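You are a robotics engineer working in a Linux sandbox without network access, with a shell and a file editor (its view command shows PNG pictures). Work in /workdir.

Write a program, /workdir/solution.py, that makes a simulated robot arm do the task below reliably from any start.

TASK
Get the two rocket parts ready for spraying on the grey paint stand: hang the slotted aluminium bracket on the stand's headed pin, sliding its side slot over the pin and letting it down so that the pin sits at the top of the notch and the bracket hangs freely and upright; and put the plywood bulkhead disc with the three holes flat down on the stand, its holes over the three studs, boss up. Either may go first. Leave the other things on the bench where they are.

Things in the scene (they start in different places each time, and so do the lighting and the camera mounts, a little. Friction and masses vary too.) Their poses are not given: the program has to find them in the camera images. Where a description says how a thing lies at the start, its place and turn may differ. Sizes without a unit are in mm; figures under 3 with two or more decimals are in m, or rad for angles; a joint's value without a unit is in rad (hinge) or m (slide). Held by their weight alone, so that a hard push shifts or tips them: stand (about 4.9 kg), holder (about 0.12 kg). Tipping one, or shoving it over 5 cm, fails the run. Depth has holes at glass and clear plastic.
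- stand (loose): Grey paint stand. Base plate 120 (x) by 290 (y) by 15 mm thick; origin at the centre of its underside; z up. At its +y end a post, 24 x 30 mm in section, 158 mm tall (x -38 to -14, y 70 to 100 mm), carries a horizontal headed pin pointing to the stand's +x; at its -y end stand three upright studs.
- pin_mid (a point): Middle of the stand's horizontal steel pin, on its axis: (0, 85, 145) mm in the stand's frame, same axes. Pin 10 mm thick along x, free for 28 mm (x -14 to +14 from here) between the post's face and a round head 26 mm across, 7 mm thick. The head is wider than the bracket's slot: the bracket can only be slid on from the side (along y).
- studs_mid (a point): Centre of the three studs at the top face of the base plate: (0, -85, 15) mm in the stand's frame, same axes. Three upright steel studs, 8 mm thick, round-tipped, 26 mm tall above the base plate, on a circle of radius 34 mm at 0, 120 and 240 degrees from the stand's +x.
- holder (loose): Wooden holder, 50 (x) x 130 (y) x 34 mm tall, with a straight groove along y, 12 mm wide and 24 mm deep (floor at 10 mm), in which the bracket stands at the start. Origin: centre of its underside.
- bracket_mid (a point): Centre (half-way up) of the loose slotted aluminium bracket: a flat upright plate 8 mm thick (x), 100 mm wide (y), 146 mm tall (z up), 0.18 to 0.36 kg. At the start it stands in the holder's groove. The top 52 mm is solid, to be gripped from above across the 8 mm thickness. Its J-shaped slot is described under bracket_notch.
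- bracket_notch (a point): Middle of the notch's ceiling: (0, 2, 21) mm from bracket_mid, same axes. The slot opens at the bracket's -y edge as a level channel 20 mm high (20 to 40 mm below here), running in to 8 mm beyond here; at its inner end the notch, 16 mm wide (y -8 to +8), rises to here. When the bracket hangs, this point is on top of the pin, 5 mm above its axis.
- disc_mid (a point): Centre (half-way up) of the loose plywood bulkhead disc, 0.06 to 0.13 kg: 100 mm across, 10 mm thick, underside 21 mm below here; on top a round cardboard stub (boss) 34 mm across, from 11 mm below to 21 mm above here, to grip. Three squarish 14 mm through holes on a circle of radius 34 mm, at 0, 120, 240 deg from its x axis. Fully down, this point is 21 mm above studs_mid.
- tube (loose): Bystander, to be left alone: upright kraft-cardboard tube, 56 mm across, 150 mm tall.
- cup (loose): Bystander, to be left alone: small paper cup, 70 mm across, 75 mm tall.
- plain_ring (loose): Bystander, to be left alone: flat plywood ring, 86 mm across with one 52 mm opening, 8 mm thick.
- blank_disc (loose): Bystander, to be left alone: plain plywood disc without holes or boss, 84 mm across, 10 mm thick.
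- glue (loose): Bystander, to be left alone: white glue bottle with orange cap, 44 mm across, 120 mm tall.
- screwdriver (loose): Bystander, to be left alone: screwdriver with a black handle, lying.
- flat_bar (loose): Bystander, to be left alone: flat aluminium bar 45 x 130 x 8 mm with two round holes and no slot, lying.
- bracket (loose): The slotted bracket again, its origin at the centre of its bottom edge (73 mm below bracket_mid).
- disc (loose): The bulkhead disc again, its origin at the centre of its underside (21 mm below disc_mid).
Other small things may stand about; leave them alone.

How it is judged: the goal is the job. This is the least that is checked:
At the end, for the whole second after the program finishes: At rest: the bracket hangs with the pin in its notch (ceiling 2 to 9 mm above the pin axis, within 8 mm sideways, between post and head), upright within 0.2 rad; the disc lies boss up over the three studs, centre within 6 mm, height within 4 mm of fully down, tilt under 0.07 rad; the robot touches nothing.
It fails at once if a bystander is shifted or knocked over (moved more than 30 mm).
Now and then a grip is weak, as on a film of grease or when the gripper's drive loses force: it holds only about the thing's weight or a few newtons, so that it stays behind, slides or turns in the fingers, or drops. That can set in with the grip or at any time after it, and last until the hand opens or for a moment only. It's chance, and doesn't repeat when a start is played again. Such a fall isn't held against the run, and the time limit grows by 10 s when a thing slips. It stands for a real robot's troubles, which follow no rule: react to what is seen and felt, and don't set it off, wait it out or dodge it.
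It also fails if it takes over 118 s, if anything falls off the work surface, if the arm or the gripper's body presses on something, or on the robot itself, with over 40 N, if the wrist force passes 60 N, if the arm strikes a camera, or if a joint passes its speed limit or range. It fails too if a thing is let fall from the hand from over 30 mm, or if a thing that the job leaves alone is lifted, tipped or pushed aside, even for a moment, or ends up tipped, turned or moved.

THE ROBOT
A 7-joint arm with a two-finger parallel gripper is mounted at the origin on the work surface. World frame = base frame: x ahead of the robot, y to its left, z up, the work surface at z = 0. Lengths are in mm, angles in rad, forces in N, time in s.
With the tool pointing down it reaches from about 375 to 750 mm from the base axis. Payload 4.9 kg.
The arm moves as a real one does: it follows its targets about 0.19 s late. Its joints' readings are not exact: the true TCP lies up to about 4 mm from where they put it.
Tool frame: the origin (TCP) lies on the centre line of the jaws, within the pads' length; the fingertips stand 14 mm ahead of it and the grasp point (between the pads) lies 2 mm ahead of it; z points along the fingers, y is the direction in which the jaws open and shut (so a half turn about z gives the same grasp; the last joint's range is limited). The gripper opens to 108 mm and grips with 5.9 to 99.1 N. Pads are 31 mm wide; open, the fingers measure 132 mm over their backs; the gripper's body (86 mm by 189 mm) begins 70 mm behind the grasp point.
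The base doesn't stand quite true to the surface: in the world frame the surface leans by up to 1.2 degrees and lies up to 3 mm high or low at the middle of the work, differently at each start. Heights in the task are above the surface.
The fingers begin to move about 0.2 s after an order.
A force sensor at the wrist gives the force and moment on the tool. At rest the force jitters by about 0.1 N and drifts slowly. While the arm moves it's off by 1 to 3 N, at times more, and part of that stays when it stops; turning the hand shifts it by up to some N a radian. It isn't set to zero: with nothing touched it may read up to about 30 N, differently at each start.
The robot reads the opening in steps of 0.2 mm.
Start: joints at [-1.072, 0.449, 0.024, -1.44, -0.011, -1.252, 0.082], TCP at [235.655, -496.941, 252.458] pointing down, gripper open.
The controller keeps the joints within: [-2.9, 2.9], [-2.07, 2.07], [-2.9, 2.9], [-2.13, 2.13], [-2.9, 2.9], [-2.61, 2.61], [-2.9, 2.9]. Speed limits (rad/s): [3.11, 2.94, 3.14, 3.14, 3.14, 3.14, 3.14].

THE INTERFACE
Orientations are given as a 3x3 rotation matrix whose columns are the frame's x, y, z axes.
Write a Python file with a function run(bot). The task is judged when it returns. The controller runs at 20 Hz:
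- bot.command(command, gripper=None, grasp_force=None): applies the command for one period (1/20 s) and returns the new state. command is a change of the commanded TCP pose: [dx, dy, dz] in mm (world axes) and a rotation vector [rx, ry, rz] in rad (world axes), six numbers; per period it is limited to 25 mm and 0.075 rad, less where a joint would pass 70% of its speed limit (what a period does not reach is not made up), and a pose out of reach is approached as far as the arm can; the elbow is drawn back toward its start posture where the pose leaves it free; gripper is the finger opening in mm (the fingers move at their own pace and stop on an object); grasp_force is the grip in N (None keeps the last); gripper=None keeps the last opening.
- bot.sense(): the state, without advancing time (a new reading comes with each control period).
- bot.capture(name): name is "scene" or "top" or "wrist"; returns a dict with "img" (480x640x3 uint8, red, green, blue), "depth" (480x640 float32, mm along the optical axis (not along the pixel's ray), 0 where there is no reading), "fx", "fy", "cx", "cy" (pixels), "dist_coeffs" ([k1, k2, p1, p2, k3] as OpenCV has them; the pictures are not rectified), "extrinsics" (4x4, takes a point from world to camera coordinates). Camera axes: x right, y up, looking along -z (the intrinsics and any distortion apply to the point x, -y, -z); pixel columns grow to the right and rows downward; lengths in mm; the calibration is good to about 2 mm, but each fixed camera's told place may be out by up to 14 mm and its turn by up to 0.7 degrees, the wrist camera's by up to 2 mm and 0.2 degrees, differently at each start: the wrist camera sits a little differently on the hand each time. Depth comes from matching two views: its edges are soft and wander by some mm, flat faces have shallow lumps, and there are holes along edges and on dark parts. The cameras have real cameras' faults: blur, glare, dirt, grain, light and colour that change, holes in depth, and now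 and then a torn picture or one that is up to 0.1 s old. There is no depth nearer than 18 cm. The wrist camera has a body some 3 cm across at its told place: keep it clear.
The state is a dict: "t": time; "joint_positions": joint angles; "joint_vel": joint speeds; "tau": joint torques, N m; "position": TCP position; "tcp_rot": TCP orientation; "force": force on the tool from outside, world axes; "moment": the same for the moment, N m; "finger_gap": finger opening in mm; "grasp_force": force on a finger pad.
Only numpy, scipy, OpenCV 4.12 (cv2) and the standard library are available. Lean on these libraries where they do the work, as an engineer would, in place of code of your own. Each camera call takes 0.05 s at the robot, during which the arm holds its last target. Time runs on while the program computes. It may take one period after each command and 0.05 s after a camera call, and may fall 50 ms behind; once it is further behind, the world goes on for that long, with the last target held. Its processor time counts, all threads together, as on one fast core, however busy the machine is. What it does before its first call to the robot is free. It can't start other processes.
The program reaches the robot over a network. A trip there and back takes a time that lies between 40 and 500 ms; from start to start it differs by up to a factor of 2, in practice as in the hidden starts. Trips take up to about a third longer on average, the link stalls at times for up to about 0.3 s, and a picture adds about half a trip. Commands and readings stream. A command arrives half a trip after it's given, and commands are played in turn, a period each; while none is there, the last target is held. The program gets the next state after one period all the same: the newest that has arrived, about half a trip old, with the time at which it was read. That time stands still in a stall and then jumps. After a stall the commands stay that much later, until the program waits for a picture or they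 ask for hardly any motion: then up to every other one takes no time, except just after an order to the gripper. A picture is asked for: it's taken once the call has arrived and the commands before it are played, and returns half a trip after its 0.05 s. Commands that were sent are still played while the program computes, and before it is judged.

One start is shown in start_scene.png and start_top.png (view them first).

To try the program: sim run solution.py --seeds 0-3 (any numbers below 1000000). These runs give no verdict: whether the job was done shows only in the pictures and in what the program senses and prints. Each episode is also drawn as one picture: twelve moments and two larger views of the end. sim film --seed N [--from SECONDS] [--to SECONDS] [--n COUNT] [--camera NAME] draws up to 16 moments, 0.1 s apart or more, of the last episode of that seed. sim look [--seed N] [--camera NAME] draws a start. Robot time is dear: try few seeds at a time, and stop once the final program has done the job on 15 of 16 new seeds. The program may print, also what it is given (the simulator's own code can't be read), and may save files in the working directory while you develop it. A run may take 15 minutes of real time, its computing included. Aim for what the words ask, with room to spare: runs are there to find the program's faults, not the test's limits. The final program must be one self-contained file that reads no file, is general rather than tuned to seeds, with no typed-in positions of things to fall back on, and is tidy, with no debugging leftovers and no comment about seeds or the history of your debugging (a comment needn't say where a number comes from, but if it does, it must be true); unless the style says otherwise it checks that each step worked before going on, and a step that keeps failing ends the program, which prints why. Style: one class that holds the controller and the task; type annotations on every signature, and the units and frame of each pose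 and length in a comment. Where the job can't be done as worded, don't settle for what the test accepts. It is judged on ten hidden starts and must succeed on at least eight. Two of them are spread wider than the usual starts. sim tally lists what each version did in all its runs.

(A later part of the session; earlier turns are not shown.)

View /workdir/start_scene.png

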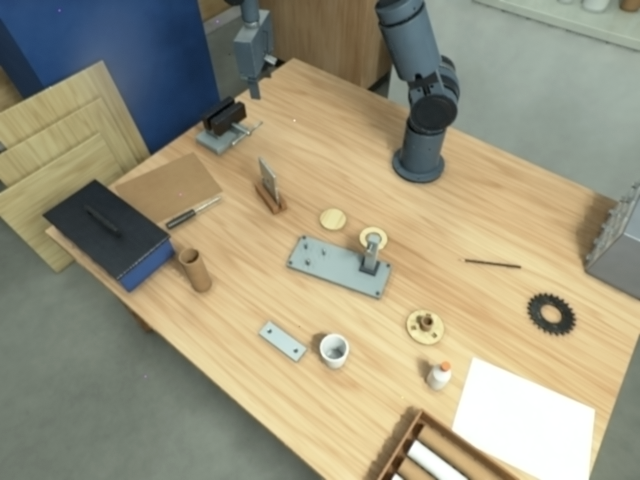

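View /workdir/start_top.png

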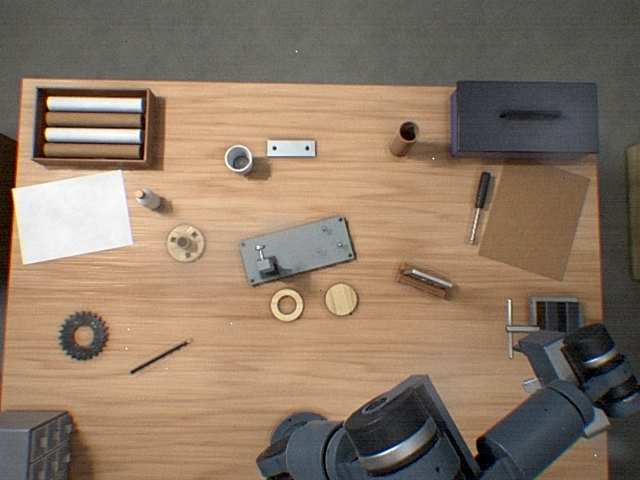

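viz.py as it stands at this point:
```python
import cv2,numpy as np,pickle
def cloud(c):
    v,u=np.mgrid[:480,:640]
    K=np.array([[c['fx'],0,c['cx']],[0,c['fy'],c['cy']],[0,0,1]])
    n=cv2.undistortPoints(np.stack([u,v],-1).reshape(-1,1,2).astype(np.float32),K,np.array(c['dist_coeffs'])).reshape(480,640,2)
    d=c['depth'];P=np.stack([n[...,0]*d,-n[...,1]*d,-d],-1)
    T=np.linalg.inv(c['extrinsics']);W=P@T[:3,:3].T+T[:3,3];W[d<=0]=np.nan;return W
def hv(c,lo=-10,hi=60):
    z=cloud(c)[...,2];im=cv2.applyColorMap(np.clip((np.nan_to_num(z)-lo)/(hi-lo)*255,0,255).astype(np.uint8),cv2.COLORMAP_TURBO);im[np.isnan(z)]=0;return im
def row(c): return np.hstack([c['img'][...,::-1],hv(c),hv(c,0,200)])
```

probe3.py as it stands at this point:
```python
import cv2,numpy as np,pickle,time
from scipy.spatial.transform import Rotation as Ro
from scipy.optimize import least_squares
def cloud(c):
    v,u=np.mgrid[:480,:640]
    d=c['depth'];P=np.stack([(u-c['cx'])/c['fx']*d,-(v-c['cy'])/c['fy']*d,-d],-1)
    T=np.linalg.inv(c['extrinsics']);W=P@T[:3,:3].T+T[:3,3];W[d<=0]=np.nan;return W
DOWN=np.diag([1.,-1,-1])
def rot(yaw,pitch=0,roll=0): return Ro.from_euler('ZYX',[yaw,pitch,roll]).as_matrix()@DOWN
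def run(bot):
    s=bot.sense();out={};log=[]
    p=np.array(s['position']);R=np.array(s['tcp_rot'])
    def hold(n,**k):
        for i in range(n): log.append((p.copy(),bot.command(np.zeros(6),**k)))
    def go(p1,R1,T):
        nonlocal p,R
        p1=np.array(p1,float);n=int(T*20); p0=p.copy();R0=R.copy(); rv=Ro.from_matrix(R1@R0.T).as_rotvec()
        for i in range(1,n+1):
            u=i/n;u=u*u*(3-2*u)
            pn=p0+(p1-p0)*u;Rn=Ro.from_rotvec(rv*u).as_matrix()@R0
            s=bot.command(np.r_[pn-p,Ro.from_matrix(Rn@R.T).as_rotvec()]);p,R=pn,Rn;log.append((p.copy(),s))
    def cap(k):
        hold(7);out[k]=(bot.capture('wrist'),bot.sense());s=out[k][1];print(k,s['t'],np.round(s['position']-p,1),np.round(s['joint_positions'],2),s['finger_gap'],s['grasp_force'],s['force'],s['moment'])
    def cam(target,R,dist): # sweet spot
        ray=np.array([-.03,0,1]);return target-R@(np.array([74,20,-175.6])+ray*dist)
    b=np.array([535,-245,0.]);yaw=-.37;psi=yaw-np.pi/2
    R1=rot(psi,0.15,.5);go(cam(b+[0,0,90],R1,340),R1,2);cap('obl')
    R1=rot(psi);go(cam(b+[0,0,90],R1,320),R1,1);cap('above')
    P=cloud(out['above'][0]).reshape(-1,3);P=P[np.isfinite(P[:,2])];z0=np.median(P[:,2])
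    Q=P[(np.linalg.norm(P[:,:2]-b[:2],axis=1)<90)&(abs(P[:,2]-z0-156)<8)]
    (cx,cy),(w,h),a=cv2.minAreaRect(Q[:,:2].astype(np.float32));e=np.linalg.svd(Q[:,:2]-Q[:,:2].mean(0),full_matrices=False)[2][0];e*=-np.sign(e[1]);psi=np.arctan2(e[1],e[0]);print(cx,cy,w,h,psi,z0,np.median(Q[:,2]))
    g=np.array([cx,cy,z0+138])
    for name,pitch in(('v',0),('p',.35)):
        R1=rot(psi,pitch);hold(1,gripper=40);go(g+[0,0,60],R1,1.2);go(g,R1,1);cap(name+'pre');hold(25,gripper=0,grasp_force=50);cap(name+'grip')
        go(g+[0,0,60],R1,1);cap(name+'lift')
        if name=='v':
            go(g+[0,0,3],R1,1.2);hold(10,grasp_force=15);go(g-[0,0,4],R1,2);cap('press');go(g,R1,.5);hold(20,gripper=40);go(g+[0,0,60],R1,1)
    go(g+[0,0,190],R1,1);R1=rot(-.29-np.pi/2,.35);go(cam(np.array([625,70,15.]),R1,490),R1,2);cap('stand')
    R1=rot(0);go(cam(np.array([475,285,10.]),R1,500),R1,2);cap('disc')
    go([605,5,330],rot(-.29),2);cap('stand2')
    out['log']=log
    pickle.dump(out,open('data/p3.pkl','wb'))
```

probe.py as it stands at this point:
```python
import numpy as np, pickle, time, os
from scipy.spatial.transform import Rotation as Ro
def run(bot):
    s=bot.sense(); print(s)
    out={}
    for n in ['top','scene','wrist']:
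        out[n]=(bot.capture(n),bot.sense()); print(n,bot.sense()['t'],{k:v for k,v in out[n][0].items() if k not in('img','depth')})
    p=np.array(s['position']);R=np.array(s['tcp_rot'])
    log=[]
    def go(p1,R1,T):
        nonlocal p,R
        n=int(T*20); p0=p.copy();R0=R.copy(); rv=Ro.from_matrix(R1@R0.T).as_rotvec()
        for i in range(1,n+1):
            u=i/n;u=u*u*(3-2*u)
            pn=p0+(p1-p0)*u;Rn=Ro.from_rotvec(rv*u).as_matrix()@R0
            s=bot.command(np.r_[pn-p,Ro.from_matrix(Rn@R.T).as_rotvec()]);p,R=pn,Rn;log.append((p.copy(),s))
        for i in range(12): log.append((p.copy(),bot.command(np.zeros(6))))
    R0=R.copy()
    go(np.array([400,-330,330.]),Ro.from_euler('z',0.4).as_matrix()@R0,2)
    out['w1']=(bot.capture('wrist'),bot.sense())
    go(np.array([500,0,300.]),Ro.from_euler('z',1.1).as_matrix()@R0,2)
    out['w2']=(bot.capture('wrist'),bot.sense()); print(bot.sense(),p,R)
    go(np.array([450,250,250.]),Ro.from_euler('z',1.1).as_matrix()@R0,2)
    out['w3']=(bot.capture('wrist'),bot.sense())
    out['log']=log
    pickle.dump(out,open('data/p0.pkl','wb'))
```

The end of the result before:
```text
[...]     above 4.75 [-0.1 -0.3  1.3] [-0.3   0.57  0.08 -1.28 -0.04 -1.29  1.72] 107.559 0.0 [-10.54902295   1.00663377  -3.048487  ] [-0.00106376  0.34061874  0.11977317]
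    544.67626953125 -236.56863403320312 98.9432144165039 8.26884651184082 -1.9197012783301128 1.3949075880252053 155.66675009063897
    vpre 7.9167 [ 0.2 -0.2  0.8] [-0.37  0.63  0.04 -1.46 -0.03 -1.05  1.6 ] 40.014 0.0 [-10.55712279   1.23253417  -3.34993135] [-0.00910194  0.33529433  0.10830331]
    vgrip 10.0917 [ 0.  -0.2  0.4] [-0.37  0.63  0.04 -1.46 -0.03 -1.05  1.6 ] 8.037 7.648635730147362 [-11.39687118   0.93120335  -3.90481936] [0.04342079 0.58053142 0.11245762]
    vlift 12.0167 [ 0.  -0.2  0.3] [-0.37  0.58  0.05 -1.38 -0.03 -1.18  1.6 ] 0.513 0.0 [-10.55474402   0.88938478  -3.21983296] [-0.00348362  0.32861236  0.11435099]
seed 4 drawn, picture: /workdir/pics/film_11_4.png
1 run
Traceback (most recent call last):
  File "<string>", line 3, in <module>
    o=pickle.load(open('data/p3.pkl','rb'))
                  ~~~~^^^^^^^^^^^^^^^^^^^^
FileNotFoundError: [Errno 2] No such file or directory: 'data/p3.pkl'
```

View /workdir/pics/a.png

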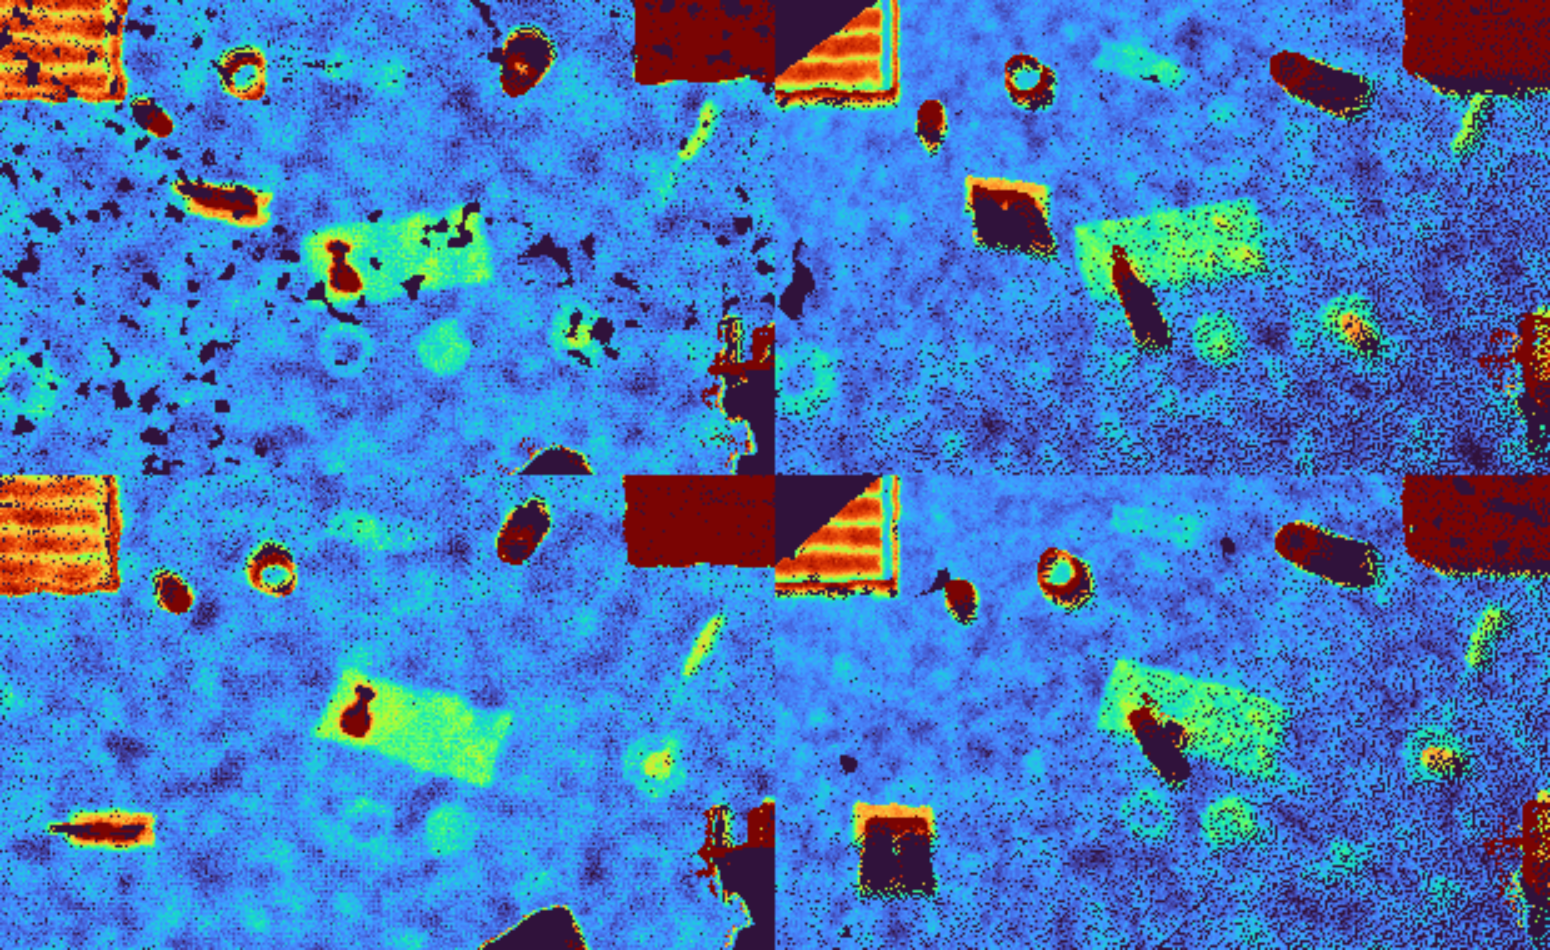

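```bash
cd /workdir; python3 - <<'E'
s=open('probe3.py').read()
s=s.replace("        if name=='v':\n","        pickle.dump(dict(out,log=log),open('data/p3.pkl','wb'))\n        if name=='v' and bot.sense()['finger_gap']<5: hold(20,gripper=40)\n        elif name=='v':\n")
open('probe3.py','w').write(s)
E
sim run probe3.py --seeds 4; cat > v3.py <<'E'
from viz import *
o=pickle.load(open('data/p3.pkl','rb'))
def dv(c):
  d=c['depth'];im=cv2.applyColorMap(np.clip((d-170)/200*255,0,255).astype(np.uint8),cv2.COLORMAP_TURBO);im[d==0]=0;return im
R=[np.hstack([o[k][0]['img'][...,::-1],hv(o[k][0],0,200) if k in('obl','above','stand','disc') else dv(o[k][0])])[:370] for k in ['obl','above','vlift','plift','stand','disc','ppre','pgrip']]
cv2.imwrite('pics/a.png',np.vstack([np.hstack(R[i:i+2]) for i in (0,2,4,6)]))
np.set_printoptions(precision=2,suppress=True,linewidth=200)
for p,s in o['log'][::2]:
  if 7.5<s['t']<17.5: print(round(s['t'],2),round(p[2],1),round(s['position'][2],1),s['finger_gap'],round(s['grasp_force'],1),s['force'],s['moment'])
E
python3 v3.py
```

View /workdir/pics/a.png

```text
seed 4: ran (31.7 s)
  peaks (forces smoothed over 0.04 s; joint_speed as a share of its limit): {'wrist_N': 5.23, 'joint_speed': 0.35}
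  printed:
    obl 2.7667 [-0.7 -0.6  0.3] [-0.37  0.13 -0.   -1.99  0.26 -0.53  1.41] 107.559 0.0 [-11.37973876   1.29709114  -4.42875576] [0.07233379 1.06003107 0.11557989]
    above 4.75 [-0.1 -0.3  1.3] [-0.3   0.57  0.08 -1.28 -0.04 -1.29  1.72] 107.559 0.0 [-10.54902295   1.00663377  -3.048487  ] [-0.00106376  0.34061874  0.11977317]
    544.67626953125 -236.56863403320312 98.9432144165039 8.26884651184082 -1.9197012783301128 1.3949075880252053 155.66675009063897
    vpre 7.9167 [ 0.2 -0.2  0.8] [-0.37  0.63  0.04 -1.46 -0.03 -1.05  1.6 ] 40.014 0.0 [-10.55712279   1.23253417  -3.34993135] [-0.00910194  0.33529433  0.10830331]
    vgrip 10.0917 [-0.  -0.2  0.3] [-0.37  0.63  0.04 -1.46 -0.03 -1.05  1.6 ] 7.866 16.960110068321228 [-11.75336952   0.96170586  -3.15770082] [0.069021   0.7213094  0.11203343]
    vlift 12.0167 [ 0.  -0.2  0.3] [-0.37  0.58  0.05 -1.38 -0.03 -1.18  1.6 ] 0.513 0.0 [-10.55358599   0.8925847   -3.21827252] [-0.0034681   0.32789186  0.11432686]
    ppre 16.2417 [ 0.2 -0.1  0.7] [-0.65  0.66  0.19 -1.4   0.25 -1.15  1.31] 40.014 0.0 [-11.31811453   0.57309047  -3.30200733] [-0.48938841  0.45499436  0.23404118]
    pgrip 18.4333 [ 0.1 -0.2  0.3] [-0.66  0.66  0.2  -1.41  0.25 -1.15  1.31] 7.866 49.99766170978546 [-11.18522876   0.22064622   1.75239056] [-0.20871682  0.35516396  0.21213337]
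    plift 20.35 [-0.  -0.1  0.2] [-0.66  0.6   0.21 -1.34  0.24 -1.27  1.35] 7.866 49.997915625572205 [-10.99197407   0.51606154  -6.70825369] [-0.72282221  0.54430892  0.2297867 ]
    stand 24.2917 [ 0.1 -0.7  0.5] [-0.26  0.5   0.29 -1.15  0.2  -1.42  1.82] 7.866 49.997350573539734 [-11.1464089    0.21015699  -6.5262601 ] [-0.74283351  0.50552699  0.22742825]
    disc 27.175 [ 0.5 -0.9  0.5] [ 0.4   0.27  0.42 -1.47 -0.11 -1.42  0.82] 7.866 49.997647404670715 [-8.20671664 -1.52873598 -6.46245526] [-0.03881601  0.29464787 -0.03256767]
    stand2 30.2333 [-0.  -0.3  0.7] [-0.    0.52  0.14 -1.1  -0.07 -1.52  0.41] 7.866 49.99774217605591 [-8.78364539 -1.70998809 -6.58519532] [-0.01440319  0.30239849 -0.01610559]
seed 4 drawn, picture: /workdir/pics/film_12_4.png
1 run
8.01 139.4 140.0 40.014 0.0 [-10.64   1.21  -3.35] [-0.    0.33  0.11]
8.08 139.4 140.0 40.014 0.0 [-10.6    1.08  -3.4 ] [-0.    0.33  0.12]
8.21 139.4 139.9 40.014 0.0 [-10.52   1.14  -3.41] [-0.    0.32  0.11]
8.32 139.4 139.9 40.014 0.0 [-10.53   1.34  -3.44] [0.   0.33 0.11]
8.41 139.4 139.9 40.014 0.0 [-10.66   1.22  -3.32] [-0.01  0.33  0.11]
8.52 139.4 139.9 39.501000000000005 0.0 [-10.71   1.26  -3.34] [0.   0.32 0.11]
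8.61 139.4 139.9 30.78 0.0 [-10.56   1.15  -3.35] [0.   0.33 0.12]
8.7 139.4 139.8 19.323 0.0 [-10.54   1.16  -3.42] [-0.    0.33  0.11]
8.79 139.4 139.8 7.866 50.5 [-14.53   2.93   1.57] [0.48 1.58 0.11]
8.9 139.4 139.8 7.866 49.9 [-10.61   0.99  -2.02] [0.01 0.34 0.11]
9.02 139.4 139.8 7.866 22.3 [-12.09   1.44  -2.25] [0.14 0.74 0.1 ]
9.11 139.4 139.8 7.866 17.1 [-11.48   1.3   -1.57] [0.13 0.65 0.11]
9.19 139.4 139.8 7.866 17.0 [-11.53   1.24  -1.52] [0.11 0.64 0.11]
9.3 139.4 139.8 7.866 17.0 [-11.41   1.2   -1.56] [0.09 0.61 0.1 ]
9.38 139.4 139.8 7.866 17.0 [-11.42   1.18  -1.5 ] [0.09 0.59 0.11]
9.52 139.4 139.7 7.866 17.0 [-11.22   1.09  -1.46] [0.06 0.57 0.11]
10.14 139.8 139.8 7.866 17.0 [-11.68   1.07  -3.38] [0.08 0.73 0.11]
10.22 143.0 139.7 7.866 17.0 [-11.79   1.04  -3.61] [0.07 0.73 0.11]
10.27 148.8 139.7 7.866 17.0 [-11.48   1.08  -3.97] [0.06 0.63 0.1 ]
10.36 156.3 139.8 7.866 17.0 [-11.36   0.91  -4.79] [0.05 0.58 0.1 ]
10.48 164.9 139.8 7.866 17.0 [-11.51   0.92  -4.83] [0.05 0.6  0.11]
10.63 173.9 140.2 7.866 17.0 [-11.21   0.8   -5.4 ] [0.02 0.39 0.11]
10.71 182.5 141.7 7.866 17.0 [-10.5    0.67  -5.48] [-0.02  0.29  0.11]
10.8 190.0 145.7 7.866 17.0 [-10.35   0.36  -5.35] [0.   0.33 0.13]
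10.93 195.7 154.3 7.866 17.0 [-10.54   1.34  -5.28] [0.01 0.39 0.1 ]
11.02 199.0 161.0 7.866 17.0 [-10.68   1.51  -4.15] [0.01 0.36 0.1 ]
11.12 199.4 170.3 6.156 8.3 [-10.18   0.73  -1.56] [-0.07  0.13  0.12]
11.22 199.4 178.3 0.8550000000000001 0.0 [-11.19   1.25  -3.02] [-0.01  0.35  0.11]
11.33 199.4 187.3 0.513 0.0 [-11.43   0.57  -3.76] [-0.    0.33  0.12]
11.43 199.4 193.3 0.513 0.0 [-10.84   1.18  -3.35] [-0.01  0.33  0.12]
12.07 199.4 199.7 0.513 0.0 [-10.52   1.04  -3.36] [-0.01  0.33  0.12]
12.23 199.4 199.8 0.513 0.0 [-10.54   1.07  -3.42] [-0.01  0.32  0.11]
12.35 199.4 199.9 0.513 0.0 [-10.46   1.06  -3.3 ] [-0.01  0.32  0.11]
12.45 199.4 199.9 0.513 0.0 [-10.54   1.01  -3.35] [-0.    0.33  0.11]
12.54 199.4 199.9 0.513 0.0 [-10.51   0.96  -3.3 ] [-0.01  0.33  0.11]
12.65 199.4 199.9 5.814000000000001 0.0 [-10.44   1.11  -3.27] [-0.01  0.33  0.11]
12.74 199.4 199.9 16.929 0.0 [-10.53   1.01  -3.32] [0.01 0.32 0.12]
12.83 199.4 199.9 28.899 0.0 [-10.43   0.99  -3.35] [-0.01  0.33  0.11]
12.93 199.4 199.9 37.962 0.0 [-10.6    1.05  -3.26] [-0.01  0.32  0.1 ]
13.05 199.4 199.9 39.843 0.0 [-10.59   1.04  -3.16] [-0.01  0.32  0.11]
13.15 199.4 199.9 40.014 0.0 [-10.56   1.03  -3.34] [-0.    0.33  0.12]
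13.23 199.4 199.9 40.014 0.0 [-10.53   1.09  -3.26] [-0.    0.33  0.11]
13.32 199.4 199.9 40.014 0.0 [-10.59   1.06  -3.17] [-0.01  0.32  0.12]
13.43 199.4 199.9 40.014 0.0 [-10.53   1.21  -3.29] [-0.01  0.33  0.11]
13.51 199.4 199.9 40.014 0.0 [-10.49   1.11  -3.24] [0.   0.33 0.11]
13.61 199.4 199.9 40.014 0.0 [-10.52   1.33  -3.44] [0.   0.33 0.11]
13.68 199.4 199.9 40.014 0.0 [-11.01   1.69  -3.1 ] [-0.    0.33  0.12]
13.85 199.4 199.8 40.014 0.0 [-10.53   0.88  -3.24] [-0.05  0.34  0.13]
13.95 199.4 199.8 40.014 0.0 [-10.79   0.82  -3.52] [-0.08  0.35  0.14]
14.04 199.4 200.2 40.014 0.0 [-10.62   1.84  -3.11] [-0.13  0.37  0.14]
14.14 199.4 200.7 40.014 0.0 [-10.27   1.54  -3.26] [-0.17  0.39  0.17]
14.24 199.4 200.6 40.014 0.0 [-10.76   0.45  -3.29] [-0.24  0.4   0.18]
14.33 199.0 200.3 40.014 0.0 [-11.62   0.56  -3.7 ] [-0.26  0.4   0.18]
14.4 195.7 200.1 40.014 0.0 [-10.13   0.01  -3.21] [-0.31  0.41  0.19]
14.5 190.0 200.0 40.014 0.0 [-10.95  -0.08  -2.24] [-0.36  0.43  0.21]
14.57 182.5 199.9 40.014 0.0 [-11.06   0.27  -2.74] [-0.41  0.44  0.2 ]
14.72 173.9 199.6 40.014 0.0 [-11.08   0.56  -3.83] [-0.47  0.45  0.22]
14.82 164.9 199.5 40.014 0.0 [-10.9   -0.09  -3.38] [-0.48  0.46  0.22]
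14.93 156.3 199.0 40.014 0.0 [-10.83   0.46  -3.21] [-0.47  0.45  0.22]
15.04 148.8 195.7 40.014 0.0 [-10.97   0.04  -2.97] [-0.48  0.44  0.22]
15.14 143.0 189.8 40.014 0.0 [-10.72   1.1   -4.5 ] [-0.48  0.45  0.23]
15.25 139.8 181.6 40.014 0.0 [-10.41  -0.21  -2.48] [-0.49  0.45  0.23]
15.32 139.4 175.3 40.014 0.0 [-9.89  0.32 -3.85] [-0.48  0.45  0.23]
15.43 139.4 165.9 40.014 0.0 [-10.92   0.46  -3.11] [-0.49  0.44  0.22]
15.53 139.4 158.3 40.014 0.0 [-11.2    0.    -3.43] [-0.49  0.45  0.23]
15.65 139.4 149.3 40.014 0.0 [-10.92   0.74  -3.64] [-0.49  0.45  0.22]
16.37 139.4 140.0 40.014 0.0 [-11.14   0.38  -3.49] [-0.49  0.46  0.23]
16.44 139.4 140.0 40.014 0.0 [-11.24   0.4   -3.32] [-0.48  0.46  0.23]
16.52 139.4 139.9 40.014 0.0 [-11.21   0.37  -3.27] [-0.49  0.45  0.23]
16.59 139.4 139.9 40.014 0.0 [-11.1    0.35  -3.35] [-0.48  0.45  0.23]
16.77 139.4 139.9 40.014 0.0 [-10.97   0.51  -3.33] [-0.48  0.45  0.23]
16.85 139.4 139.8 38.988 0.0 [-11.15   0.46  -3.25] [-0.48  0.46  0.22]
16.94 139.4 139.8 29.925 0.0 [-11.17   0.5   -3.21] [-0.49  0.46  0.23]
17.04 139.4 139.8 17.1 0.0 [-11.16   0.55  -3.22] [-0.48  0.46  0.24]
17.16 139.4 139.8 7.866 50.0 [-11.46   0.46  -2.01] [-0.41  0.45  0.23]
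17.27 139.4 139.7 7.866 50.0 [-11.38   0.32  -1.45] [-0.36  0.45  0.22]
17.32 139.4 139.7 7.866 50.0 [-11.19   0.38  -0.67] [-0.33  0.44  0.22]
17.45 139.4 139.7 7.866 50.0 [-11.28   0.33   0.59] [-0.25  0.4   0.22]
```

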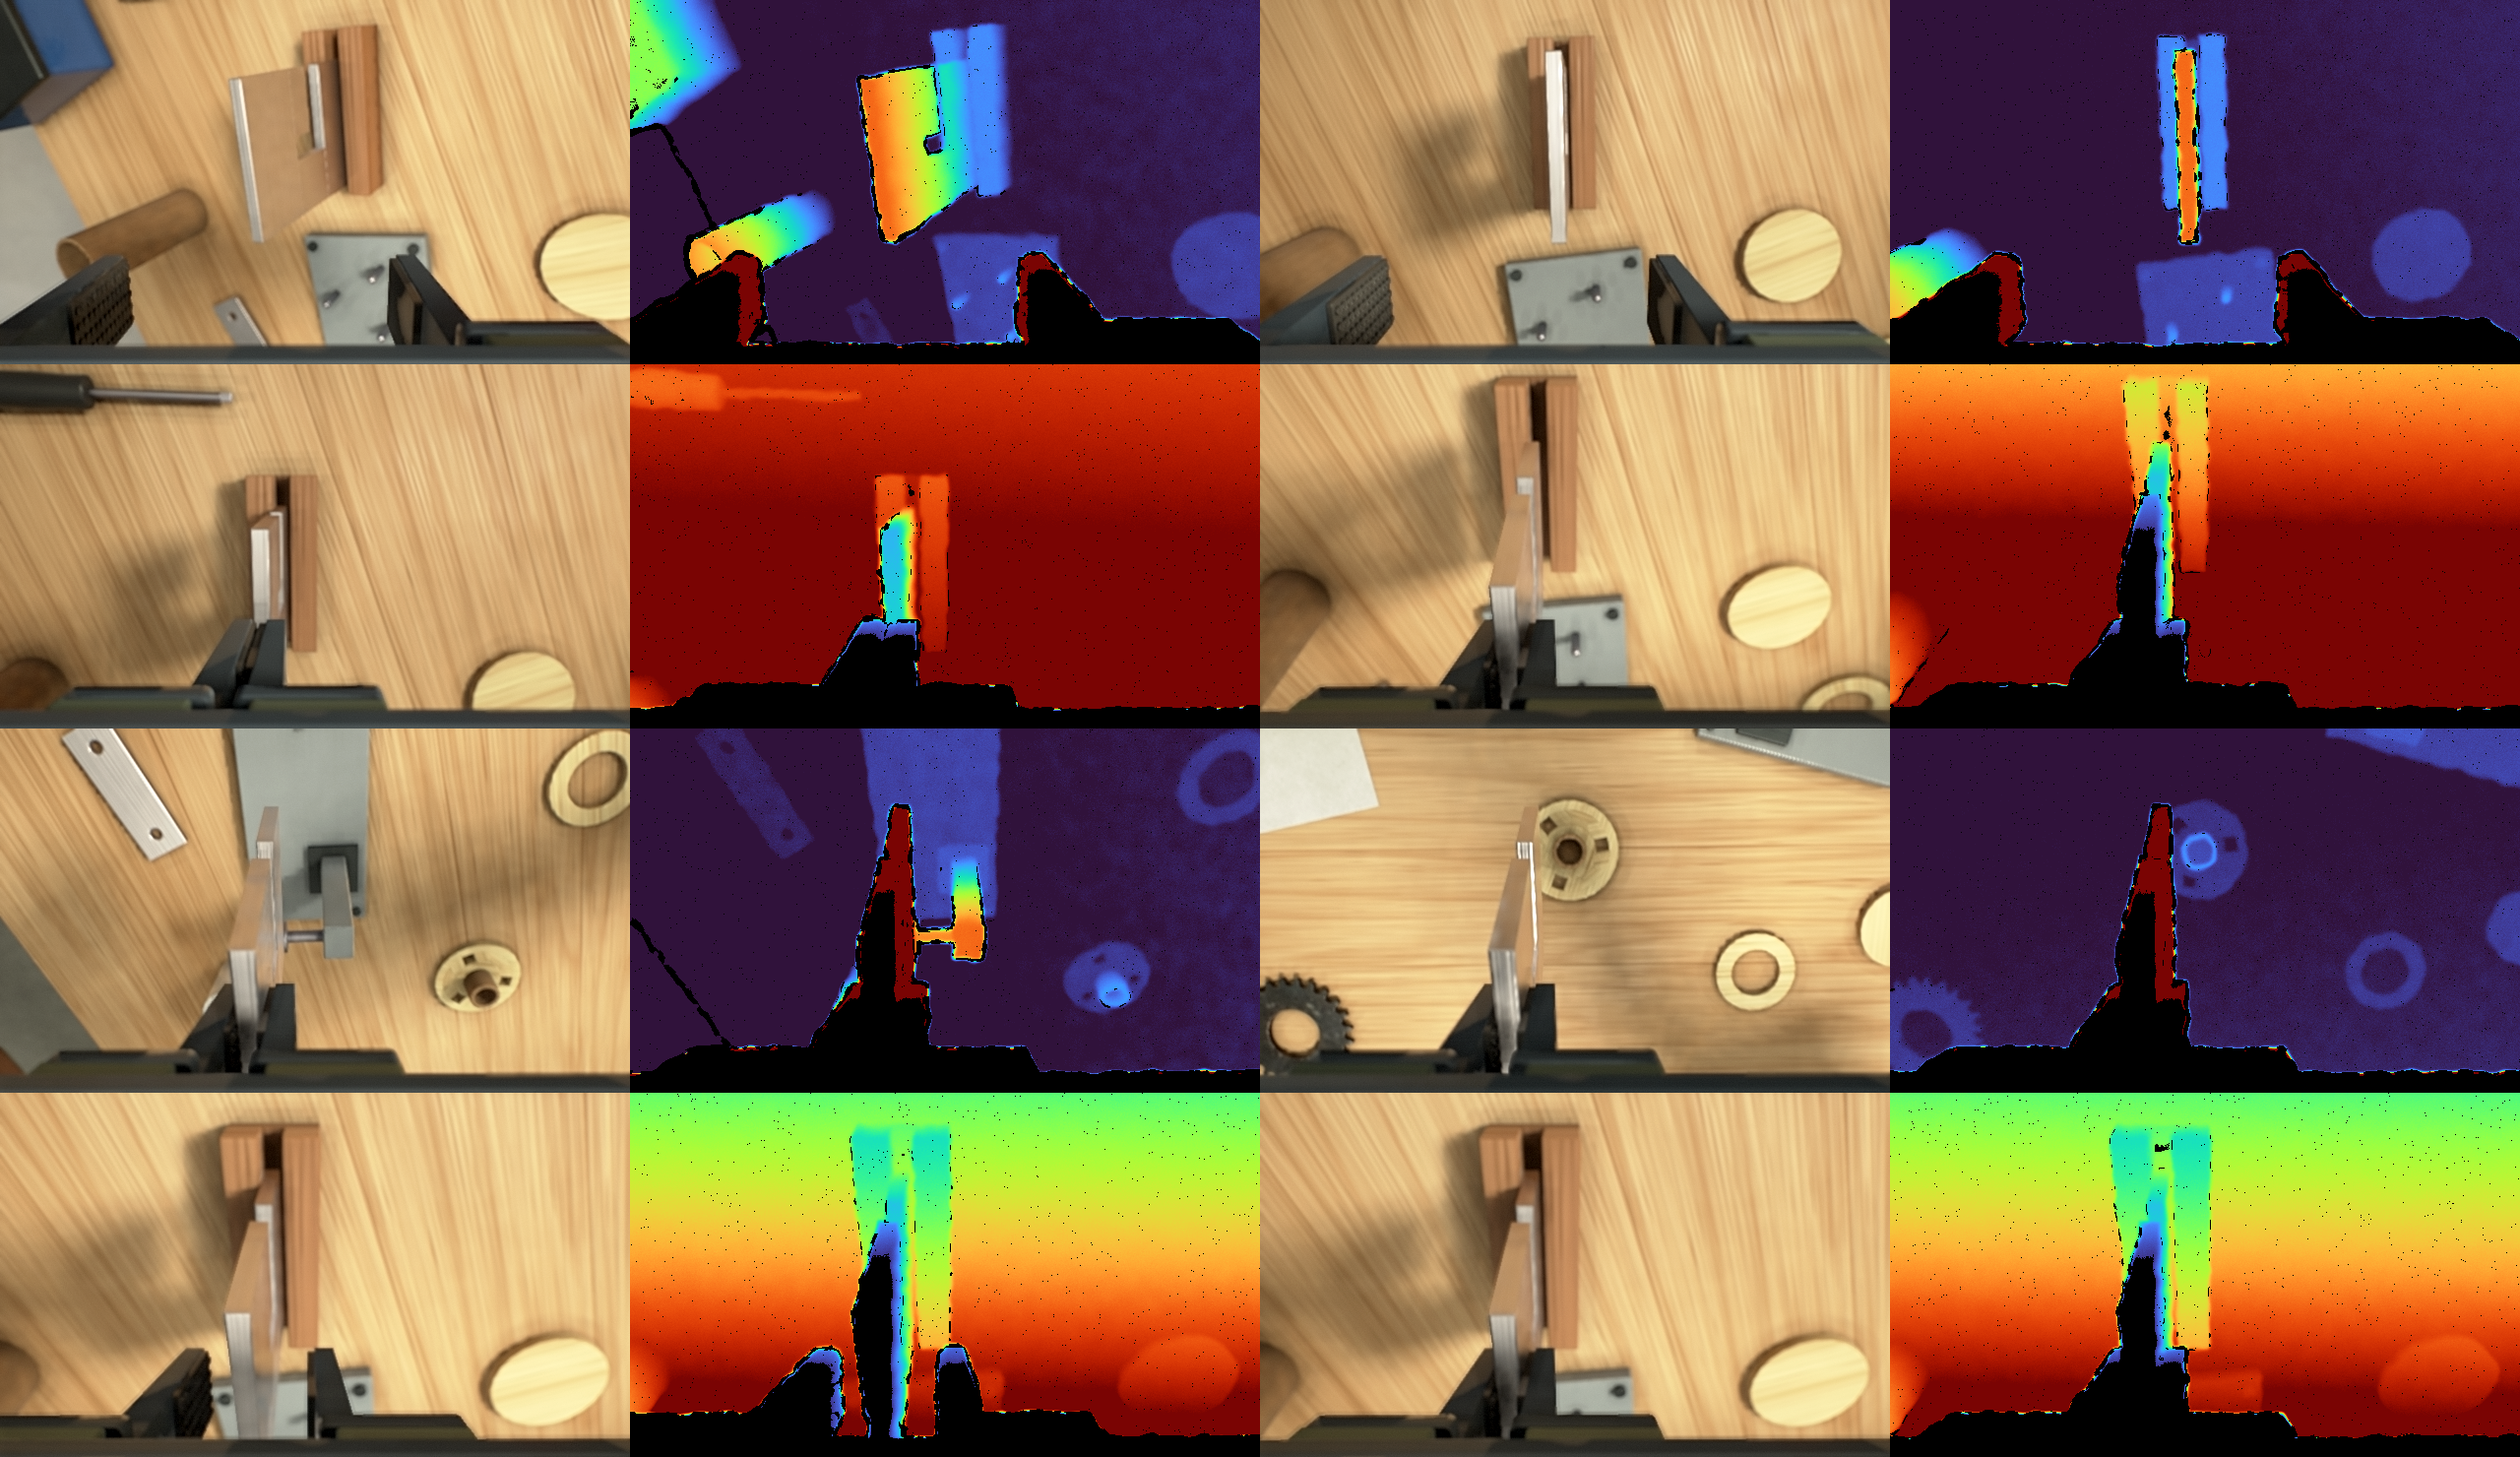

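```bash
cd /workdir; cat > solution.py <<'E'
"""Hang the slotted bracket on the stand's pin and lay the bulkhead disc over its studs.

Lengths are in mm, angles in rad, forces in N and times in s throughout. A pose is a 4x4 matrix
that takes points from the thing's own frame to the frame named in its comment. The stand,
bracket and disc frames are the task's (origin at the centre of the underside). A "bench" pose has
its origin on the work surface, z along the surface's normal and x, y close to the world's.

The fixed cameras only say roughly where things are. All that is touched is measured with the
wrist camera, and a part in the hand is measured in the same picture as the place it is to go to,
so that the errors of the camera mount and of the joints cancel.
"""
from typing import Any, Callable, Optional

import cv2
import numpy as np
from scipy import ndimage
from scipy.optimize import least_squares
from scipy.spatial.transform import Rotation

Array = np.ndarray
Picture = dict[str, Any]
Shape = Callable[[Array, Array], Array]  # x, y in a thing's frame (mm) -> a length (mm)

# The stand (mm, stand frame).
PLATE_TOP = 15.0
POST_TOP = 158.0
PIN = np.array([0.0, 85.0, 145.0])
STUDS = np.array([0.0, -85.0, PLATE_TOP])
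STUD_HEIGHT = 26.0

# The bracket (mm, bracket frame).
BRACKET_TOP = 146.0
NOTCH_Y = 2.0
NOTCH_CEILING = 94.0
CHANNEL_MID = 64.0
GROOVE_FLOOR = 10.0  # above the bench

# The disc (mm, disc frame).
DISC_TOP = 10.0
HOLE_CIRCLE = 34.0
THIRD = 2 * np.pi / 3

# The map of the bench (mm, world x and y).
CELL = 5.0
MAP_ORIGIN = np.array([100.0, -680.0])
MAP_SIZE = (160, 272)


# ---------------------------------------------------------------- poses

def pose(position: Any = (0, 0, 0), yaw: float = 0.0, pitch: float = 0.0, roll: float = 0.0) -> Array:
    """Pose from a position (mm) and z-y-x angles (rad), in whichever frame those are given."""
    matrix = np.eye(4)
    matrix[:3, :3] = Rotation.from_euler("ZYX", [yaw, pitch, roll]).as_matrix()
    matrix[:3, 3] = position
    return matrix


def tool_down(position: Any = (0, 0, 0), yaw: float = 0.0, pitch: float = 0.0, roll: float = 0.0) -> Array:
    """As pose(), for a tool that points down when pitch and roll are zero."""
    return pose(position, yaw, pitch, roll + np.pi)


def apply(frame: Array, points: Array) -> Array:
    """Points (mm) given in a pose's own frame, expressed in the frame that the pose is in."""
    return points @ frame[:3, :3].T + frame[:3, 3]


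def inv(frame: Array) -> Array:
    return np.linalg.inv(frame)


def shifted(frame: Array, offset: Any) -> Array:
    """The pose moved by an offset (mm) along the axes of the frame that it is in."""
    return pose(offset) @ frame


def heading(frame: Array) -> float:
    """Yaw (rad) of a pose's x axis."""
    return float(np.arctan2(frame[1, 0], frame[0, 0]))


def azimuth(frame: Array) -> float:
    """Direction (rad) from the robot's base to a world pose."""
    return float(np.arctan2(frame[1, 3], frame[0, 3]))


def wrap(angle: Any) -> Any:
    return (angle + np.pi) % (2 * np.pi) - np.pi


def tilt_between(a: Array, b: Array) -> float:
    """Angle (rad) between the z axes of two poses in the same frame."""
    return float(np.arccos(np.clip(a[:3, 2] @ b[:3, 2], -1, 1)))


# ---------------------------------------------------------------- shapes

def box(x: Array, y: Array, half_x: float, half_y: float) -> Array:
    """Signed distance (mm) to a centred rectangle."""
    dx, dy = np.abs(x) - half_x, np.abs(y) - half_y
    return np.hypot(np.maximum(dx, 0), np.maximum(dy, 0)) + np.minimum(np.maximum(dx, dy), 0)


def plate_outline(x: Array, y: Array) -> Array:
    return box(x, y, 60, 145)


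def post_outline(x: Array, y: Array) -> Array:
    return box(x + 26, y - 85, 12, 15)


def hole_outline(x: Array, y: Array) -> Array:
    radius = np.hypot(x, y)
    angle = (np.arctan2(y, x) + THIRD / 2) % THIRD - THIRD / 2
    return box(radius * np.cos(angle) - HOLE_CIRCLE, radius * np.sin(angle), 7, 7)


def disc_outline(x: Array, y: Array) -> Array:
    return np.maximum(np.hypot(x, y) - 50, -hole_outline(x, y))


def slot_outline(y: Array, z: Array) -> Array:
    return np.minimum(box(y + 45, z - CHANNEL_MID, 55, 10), box(y - NOTCH_Y, z - 74, 8, 20))


def bracket_outline(y: Array, z: Array) -> Array:
    return np.maximum(box(y, z - BRACKET_TOP / 2, 50, BRACKET_TOP / 2), -slot_outline(y, z))


def bracket_distance(points: Array) -> Array:
    """Signed distance (mm) to the bracket of points in its frame."""
    across, along = np.abs(points[..., 0]) - 4, bracket_outline(points[..., 1], points[..., 2])
    return np.hypot(np.maximum(across, 0), np.maximum(along, 0)) + np.minimum(np.maximum(across, along), 0)


# ---------------------------------------------------------------- pictures

def unproject(shot: dict[str, Any], stride: int = 1) -> Picture:
    """A capture as "eye" (mm, world), "rays" (world, per mm of depth), "depth" (mm), "valid"
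    and "points" (mm, world). Pixels without a reading take the nearest pixel's depth."""
    depth = np.asarray(shot["depth"], np.float32)[::stride, ::stride]
    valid = depth > 0
    if valid.any():
        depth = depth[tuple(ndimage.distance_transform_edt(~valid, return_distances=False, return_indices=True))]
    rows, columns = np.indices(depth.shape, np.float32) * stride
    x, y = (columns - shot["cx"]) / shot["fx"], (rows - shot["cy"]) / shot["fy"]
    if np.any(shot["dist_coeffs"]):
        straight = cv2.undistortPoints(np.dstack([x, y]).reshape(-1, 1, 2), np.eye(3), np.asarray(shot["dist_coeffs"]))
        x, y = straight.reshape(*depth.shape, 2).transpose(2, 0, 1)
    camera = inv(np.asarray(shot["extrinsics"])).astype(np.float32)
    rays = np.dstack([x, -y, -np.ones_like(x)]).astype(np.float32) @ camera[:3, :3].T
    eye = camera[:3, 3]
    return {"eye": eye, "rays": rays, "depth": depth, "valid": valid, "points": eye + rays * depth[..., None]}


def thin(points: Array, count: int) -> Array:
    """At most about count of the points, evenly picked."""
    return points[::max(1, len(points) // count)]


def fit_plane(points: Array, frame: Array, tolerances: tuple[float, ...]) -> Array:
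    """The world pose frame, lifted and tilted so that its xy plane is that of most of the points
    (mm, world). Each tolerance (mm) is one round of dropping the points off the plane."""
    local = apply(inv(frame), thin(points, 6000))
    design = np.c_[local[:, :2], np.ones(len(local))]
    plane = np.zeros(3)
    for tolerance in tolerances:
        near = np.abs(local[:, 2] - design @ plane) < tolerance
        if near.sum() < 30:
            break
        plane = np.linalg.lstsq(design[near], local[near, 2], rcond=None)[0]
    return frame @ pose((0, 0, plane[2]), pitch=-np.arctan(plane[0]), roll=np.arctan(plane[1]))


def fit_bench(picture: Picture) -> Array:
    """Bench pose (world) as this picture shows it."""
    points = picture["points"][::3, ::3][picture["valid"][::3, ::3]]
    points = points[np.abs(points[:, 2]) < 40]
    if len(points) < 100:
        return np.eye(4)
    noise = 1.0 + 2.0 * (np.median(picture["depth"]) / 1000) ** 2
    start = pose((0, 0, np.percentile(points[:, 2], 35)))
    return fit_plane(points, start, (16, 10, 7, 2 * noise, noise, noise))


def edge_rays(picture: Picture, frame: Array, level: float, top: float, where: Array) -> Array:
    """Lines of sight that graze an upright wall. For the pixels within the mask where at which the
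    height in the world pose frame crosses level (mm), the xy points (2 x n x 2, mm, that frame) at
    which their rays pass level and top (mm)."""
    local = inv(frame)
    high = (picture["points"] @ local[2, :3].astype(np.float32) + local[2, 3] > level).astype(np.uint8)
    edge = cv2.morphologyEx(high, cv2.MORPH_GRADIENT, cv2.getStructuringElement(cv2.MORPH_CROSS, (3, 3))) > 0
    rays, eye = thin(picture["rays"][edge & where], 900) @ local[:3, :3].T, apply(local, picture["eye"])
    return np.stack([eye[:2] + rays[:, :2] * (height - eye[2]) / rays[:, 2:] for height in (level, top)])


def outline_error(outline: Shape, edges: Array, place: Array) -> Array:
    """How far (mm) each edge ray passes outside an outline put at place (x, y in mm, yaw)."""
    x, y = edges[..., 0] - place[0], edges[..., 1] - place[1]
    cos, sin = np.cos(place[2]), np.sin(place[2])
    return outline(cos * x + sin * y, cos * y - sin * x).min(axis=0)


def fit_outlines(parts: list[tuple[Shape, Array]], start: Array) -> tuple[Array, list[int]]:
    """Fit outlines to their edge rays from start (x, y in mm, yaw). Each outline may look a little
    fatter or thinner than it is. Returns the place and how many rays each outline explains."""
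    def errors(values: Array) -> list[Array]:
        return [outline_error(outline, edges, values) - fat for (outline, edges), fat in zip(parts, values[3:])]

    values = np.r_[start, np.zeros(len(parts))]
    for scale in (4.0, 1.0):
        values = least_squares(lambda v: np.concatenate(errors(v) + [v[3:]] * 6), values, loss="cauchy",
                               f_scale=scale, x_scale=np.r_[1, 1, 0.02, np.ones(len(parts))], max_nfev=15).x
    return values[:3], [int(np.sum(np.abs(error) < 2)) for error in errors(values)]


def grown(mask: Array, pixels: int) -> Array:
    return cv2.dilate(mask.astype(np.uint8), np.ones((2 * pixels + 1,) * 2, np.uint8)) > 0


def blind(picture: Picture) -> Array:
    """Mask of the pixels in and around large holes in the depth, such as the hand makes."""
    holes = cv2.erode((~picture["valid"]).astype(np.uint8), np.ones((7, 7), np.uint8))
    return grown(holes, 8)


def measure_stand(picture: Picture, guess: Array) -> Optional[Array]:
    """Stand pose (world) from the outlines of its plate and its post's top, near a guess (world)."""
    stand = fit_bench(picture)
    stand = stand @ pose((*apply(inv(stand), guess[:3, 3])[:2], 0), heading(guess))
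    unusable = blind(picture)
    for margin in (45.0, 8.0):
        x, y, z = apply(inv(stand).astype(np.float32), picture["points"]).transpose(2, 0, 1)
        near = (np.abs(x) < 60 + margin) & (np.abs(y) < 145 + margin) & ~unusable
        plate = edge_rays(picture, stand, PLATE_TOP / 2, PLATE_TOP, near & ~grown(z > PLATE_TOP + 8, 4))
        if plate.shape[1] < 100:
            return None
        parts = [(plate_outline, plate)]
        if margin < 10:
            post = (np.abs(x + 26) < 18) & (np.abs(y - 85) < 21) & (np.abs(z - POST_TOP) < 4)
            parts.append((post_outline, edge_rays(picture, stand, POST_TOP - 12, POST_TOP,
                                                  grown(post, 5) & ~grown(z > POST_TOP + 8, 4) & ~unusable)))
        place, support = fit_outlines(parts, np.zeros(3))
        stand = stand @ pose((*place[:2], 0), place[2])
    top = z[near & picture["valid"] & (np.abs(z - PLATE_TOP) < 5)]
    if support[0] < 0.55 * plate.shape[1] or len(top) < 3000:
        return None
    return stand @ pose((0, 0, np.median(top) - PLATE_TOP))


def measure_disc(picture: Picture, guess: Array) -> Optional[Array]:
    """Disc pose (world) from its top face, rim and holes, given a guess (world) good to some mm."""
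    disc, unusable = guess, blind(picture)
    x, y, z = apply(inv(disc).astype(np.float32), picture["points"]).transpose(2, 0, 1)
    radius = np.hypot(x, y)
    face = picture["valid"] & ~unusable & (radius > 23) & (radius < 46) & (np.abs(z - DISC_TOP) < 18)
    if face.sum() < 500:
        return None
    level = DISC_TOP + np.median(z[face] - DISC_TOP)
    disc = fit_plane(picture["points"][face], disc @ pose((0, 0, level)), (9, 5, 3, 2, 1.5, 1.2, 1.2))
    disc = disc @ pose((0, 0, -DISC_TOP))
    z = apply(inv(disc).astype(np.float32), picture["points"])[..., 2]
    face = (radius < 62) & (np.abs(z - DISC_TOP) < 2.5)
    edges = edge_rays(picture, disc, DISC_TOP / 2, DISC_TOP, grown(face, 5) & ~grown(z > DISC_TOP + 5, 2) & ~unusable)
    if edges.shape[1] < 100:
        return None
    rim = edges[:, np.hypot(*edges[1].T) > 42]
    place = fit_outlines([(lambda u, v: np.hypot(u, v) - 50, rim)], np.zeros(3))[0]
    holes = edges[:, np.hypot(*(edges[1] - place[:2]).T) < 45]
    if holes.shape[1] < 30:
        return None
    place[2] = min(np.arange(-THIRD / 2, THIRD / 2, 0.04),
                   key=lambda yaw: np.minimum(np.abs(outline_error(disc_outline, holes, np.r_[place[:2], yaw])), 5).sum())
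    place, support = fit_outlines([(disc_outline, edges)], place)
    if support[0] < 0.6 * edges.shape[1] or np.mean(np.abs(outline_error(disc_outline, holes, place)) < 2.5) < 0.5:
        return None
    return disc @ pose((*place[:2], 0), place[2])
E
cat > t1.py <<'E'
from solution import *
import pickle,time
np.set_printoptions(precision=3,suppress=True,linewidth=200)
o=pickle.load(open('data/p3.pkl','rb'));o0=pickle.load(open('data/p0.pkl','rb'))
for oo,k,g in [(o,'stand',pose((605,5,0),-.29)),(o,'stand2',pose((605,5,0),-.29)),(o,'obl',pose((615,10,0),-.29)),(o,'above',pose((615,10,0),-.29)),(o0,'w2',pose((575,-80,0),-.29)),(o0,'w1',pose((575,-80,0),-.29))]:
    t=time.process_time();P=unproject(oo[k][0]);t1=time.process_time();S=measure_stand(P,g)
    print(k,round(t1-t,2),round(time.process_time()-t1,2),fit_bench(P)[:3,2],None if S is None else (S[:3,3],heading(S),apply(S,PIN),apply(S,STUDS)))
    if S is not None:
        L=apply(inv(S),P['points'])[P['valid']]
        q=L[(post_outline(L[:,0],L[:,1])<5)&(abs(L[:,2]-158)<3)]
        if len(q):print('  post',np.median(q[:,2]),np.percentile(q[:,:2],[3,97],axis=0).mean(0))
        for a in range(3):
            c=STUDS[:2]+34*np.array([np.cos(a*THIRD),np.sin(a*THIRD)]);q=L[(np.linalg.norm(L[:,:2]-c,axis=1)<12)&(L[:,2]>25)&(L[:,2]<50)]
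            if len(q):print('  stud',q[:,:2].mean(0)-c,q[:,2].max())
for k in ['disc','stand']:
    P=unproject(o[k][0]);B=fit_bench(P);t=time.process_time();D=measure_disc(P,B@pose((482,292,0)));print(time.process_time()-t,D)
E
OMP_NUM_THREADS=1 OPENBLAS_NUM_THREADS=1 python3 t1.py
```

```text
stand 0.05 0.08 [0.015 0.001 1.   ] (array([609.275,   0.838,  -1.456]), -0.24087977299175742, array([631.695,  83.475, 143.176]), array([589.225, -81.699,  13.894]))
  post 157.69597427245128 [-25.657  84.624]
stand2 0.04 0.07 [0.017 0.002 1.   ] (array([609.031,   2.626,  -1.882]), -0.24707619827861352, array([632.331,  85.268, 142.609]), array([588.511, -79.77 ,  13.604]))
  post 157.96361268065445 [-25.525  82.995]
  stud [0.297 0.121] 40.08247919891194
  stud [-0.656 -0.56 ] 40.83936113332512
  stud [-0.215 -0.304] 40.53156446419055
obl 0.03 0.06 [0.016 0.003 1.   ] (array([608.309,   2.232,  -1.352]), -0.24508139595927975, array([631.292,  85.128, 143.043]), array([587.939, -80.183,  14.23 ]))
  stud [0.974 1.155] 40.5230220700817
  stud [0.785 0.64 ] 48.08355321852568
  stud [0.706 0.781] 41.641602546632825
above 0.02 0.06 [0.017 0.    1.   ] (array([606.701,   3.37 ,  -1.274]), -0.23875971737540846, array([629.213,  85.973, 143.364]), array([586.854, -79.218,  14.066]))
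  stud [0.256 0.765] 48.328017449771544
  stud [ 0.746 -0.042] 40.61212333707095
w2 0.03 0.07 [ 0.006 -0.015  1.   ] (array([580.475, -93.074,   0.379]), -0.28545860826164077, array([605.346, -13.758, 146.463]), array([ 556.626, -174.855,   14.273]))
  post 157.74407826843637 [-25.456  84.475]
  stud [-0.282 -1.224] 41.05681367411508
  stud [0.846 0.555] 40.90244555114524
  stud [-0.281 -0.736] 40.82873342232834
w1 0.03 0.05 [ 0.002 -0.017  1.   ] (array([580.197, -91.916,   2.349]), -0.28810124610272786, array([604.633, -12.927, 148.683]), array([ 556.069, -173.658,   15.991]))
  stud [0.425 0.344] 40.893684490112605
  stud [ 0.613 -0.145] 39.27809076626757
  stud [ 1.162 -0.129] 39.44185781710437
0.06309913599999994 [[  0.753  -0.658   0.019 477.979]
 [  0.658   0.753  -0.001 282.574]
 [ -0.013   0.013   1.     -0.82 ]
 [  0.      0.      0.      1.   ]]
0.06696772600000012 [[  0.768  -0.64    0.017 477.773]
 [  0.639   0.768   0.033 281.288]
 [ -0.034  -0.014   0.999   0.059]
 [  0.      0.      0.      1.   ]]
```

```bash
cd /workdir; cat > kin.py <<'E'
import numpy as np,pickle
from scipy.spatial.transform import Rotation as Ro
from scipy.optimize import least_squares
def fk(q,L,sg):
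    q=np.atleast_2d(q);R=np.tile(np.eye(3),(len(q),1,1));p=np.zeros((len(q),3));ps=[]
    for i in range(7):
        p=p+R@L[i];ps.append(p);R=R@Ro.from_euler('zyzyzyz'[i],sg[i]*q[:,i:i+1]).as_matrix()
    return p+R@L[7],R,ps
if __name__=='__main__':
    np.set_printoptions(precision=2,suppress=True)
    S=[s for f in('p0','p3') for _,s in pickle.load(open(f'data/{f}.pkl','rb'))['log']][::4]
    q=np.array([s['joint_positions'] for s in S]);P=np.array([s['position'] for s in S]);RR=np.array([s['tcp_rot'] for s in S])
    import itertools
    best=min(itertools.product([1,-1],repeat=7),key=lambda sg:(fk(q,np.zeros((8,3)),sg)[1].transpose(0,2,1)@RR).std(0).sum()+(sg[0]<0)+(sg[1]<0))
    M=fk(q,np.zeros((8,3)),best)[1].transpose(0,2,1)@RR;print(best,M.mean(0),M.std(0).max())
    def mk(v):
        L=np.zeros((8,3));L[1]=[v[0],v[7],v[1]];L[3]=[v[2],v[8],v[3]];L[4]=[v[4],0,0];L[5]=[0,v[9],v[5]];L[6]=[v[10],v[11],0];L[7]=[0,0,v[6]];return L
    r=least_squares(lambda v:np.r_[(fk(q,mk(v),best)[0]-P).ravel(),v*1e-4],np.zeros(12));print(mk(r.x),abs(r.fun).max())
    pickle.dump((mk(r.x),best,M.mean(0)),open('data/kin.pkl','wb'))
E
python3 kin.py
```

```text
(1, 1, 1, -1, 1, -1, 1) [[-1. -0.  0.]
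 [ 0. -1.  0.]
 [ 0.  0.  1.]] 2.5258734342220035e-16
[[  0.     0.     0.  ]
 [  0.    83.28 293.03]
 [  0.     0.     0.  ]
 [  0.   -72.56 460.12]
 [ -0.     0.     0.  ]
 [  0.   -25.22 364.9 ]
 [ -0.   -25.22   0.  ]
 [  0.     0.   339.97]] 0.04601199981591068
```

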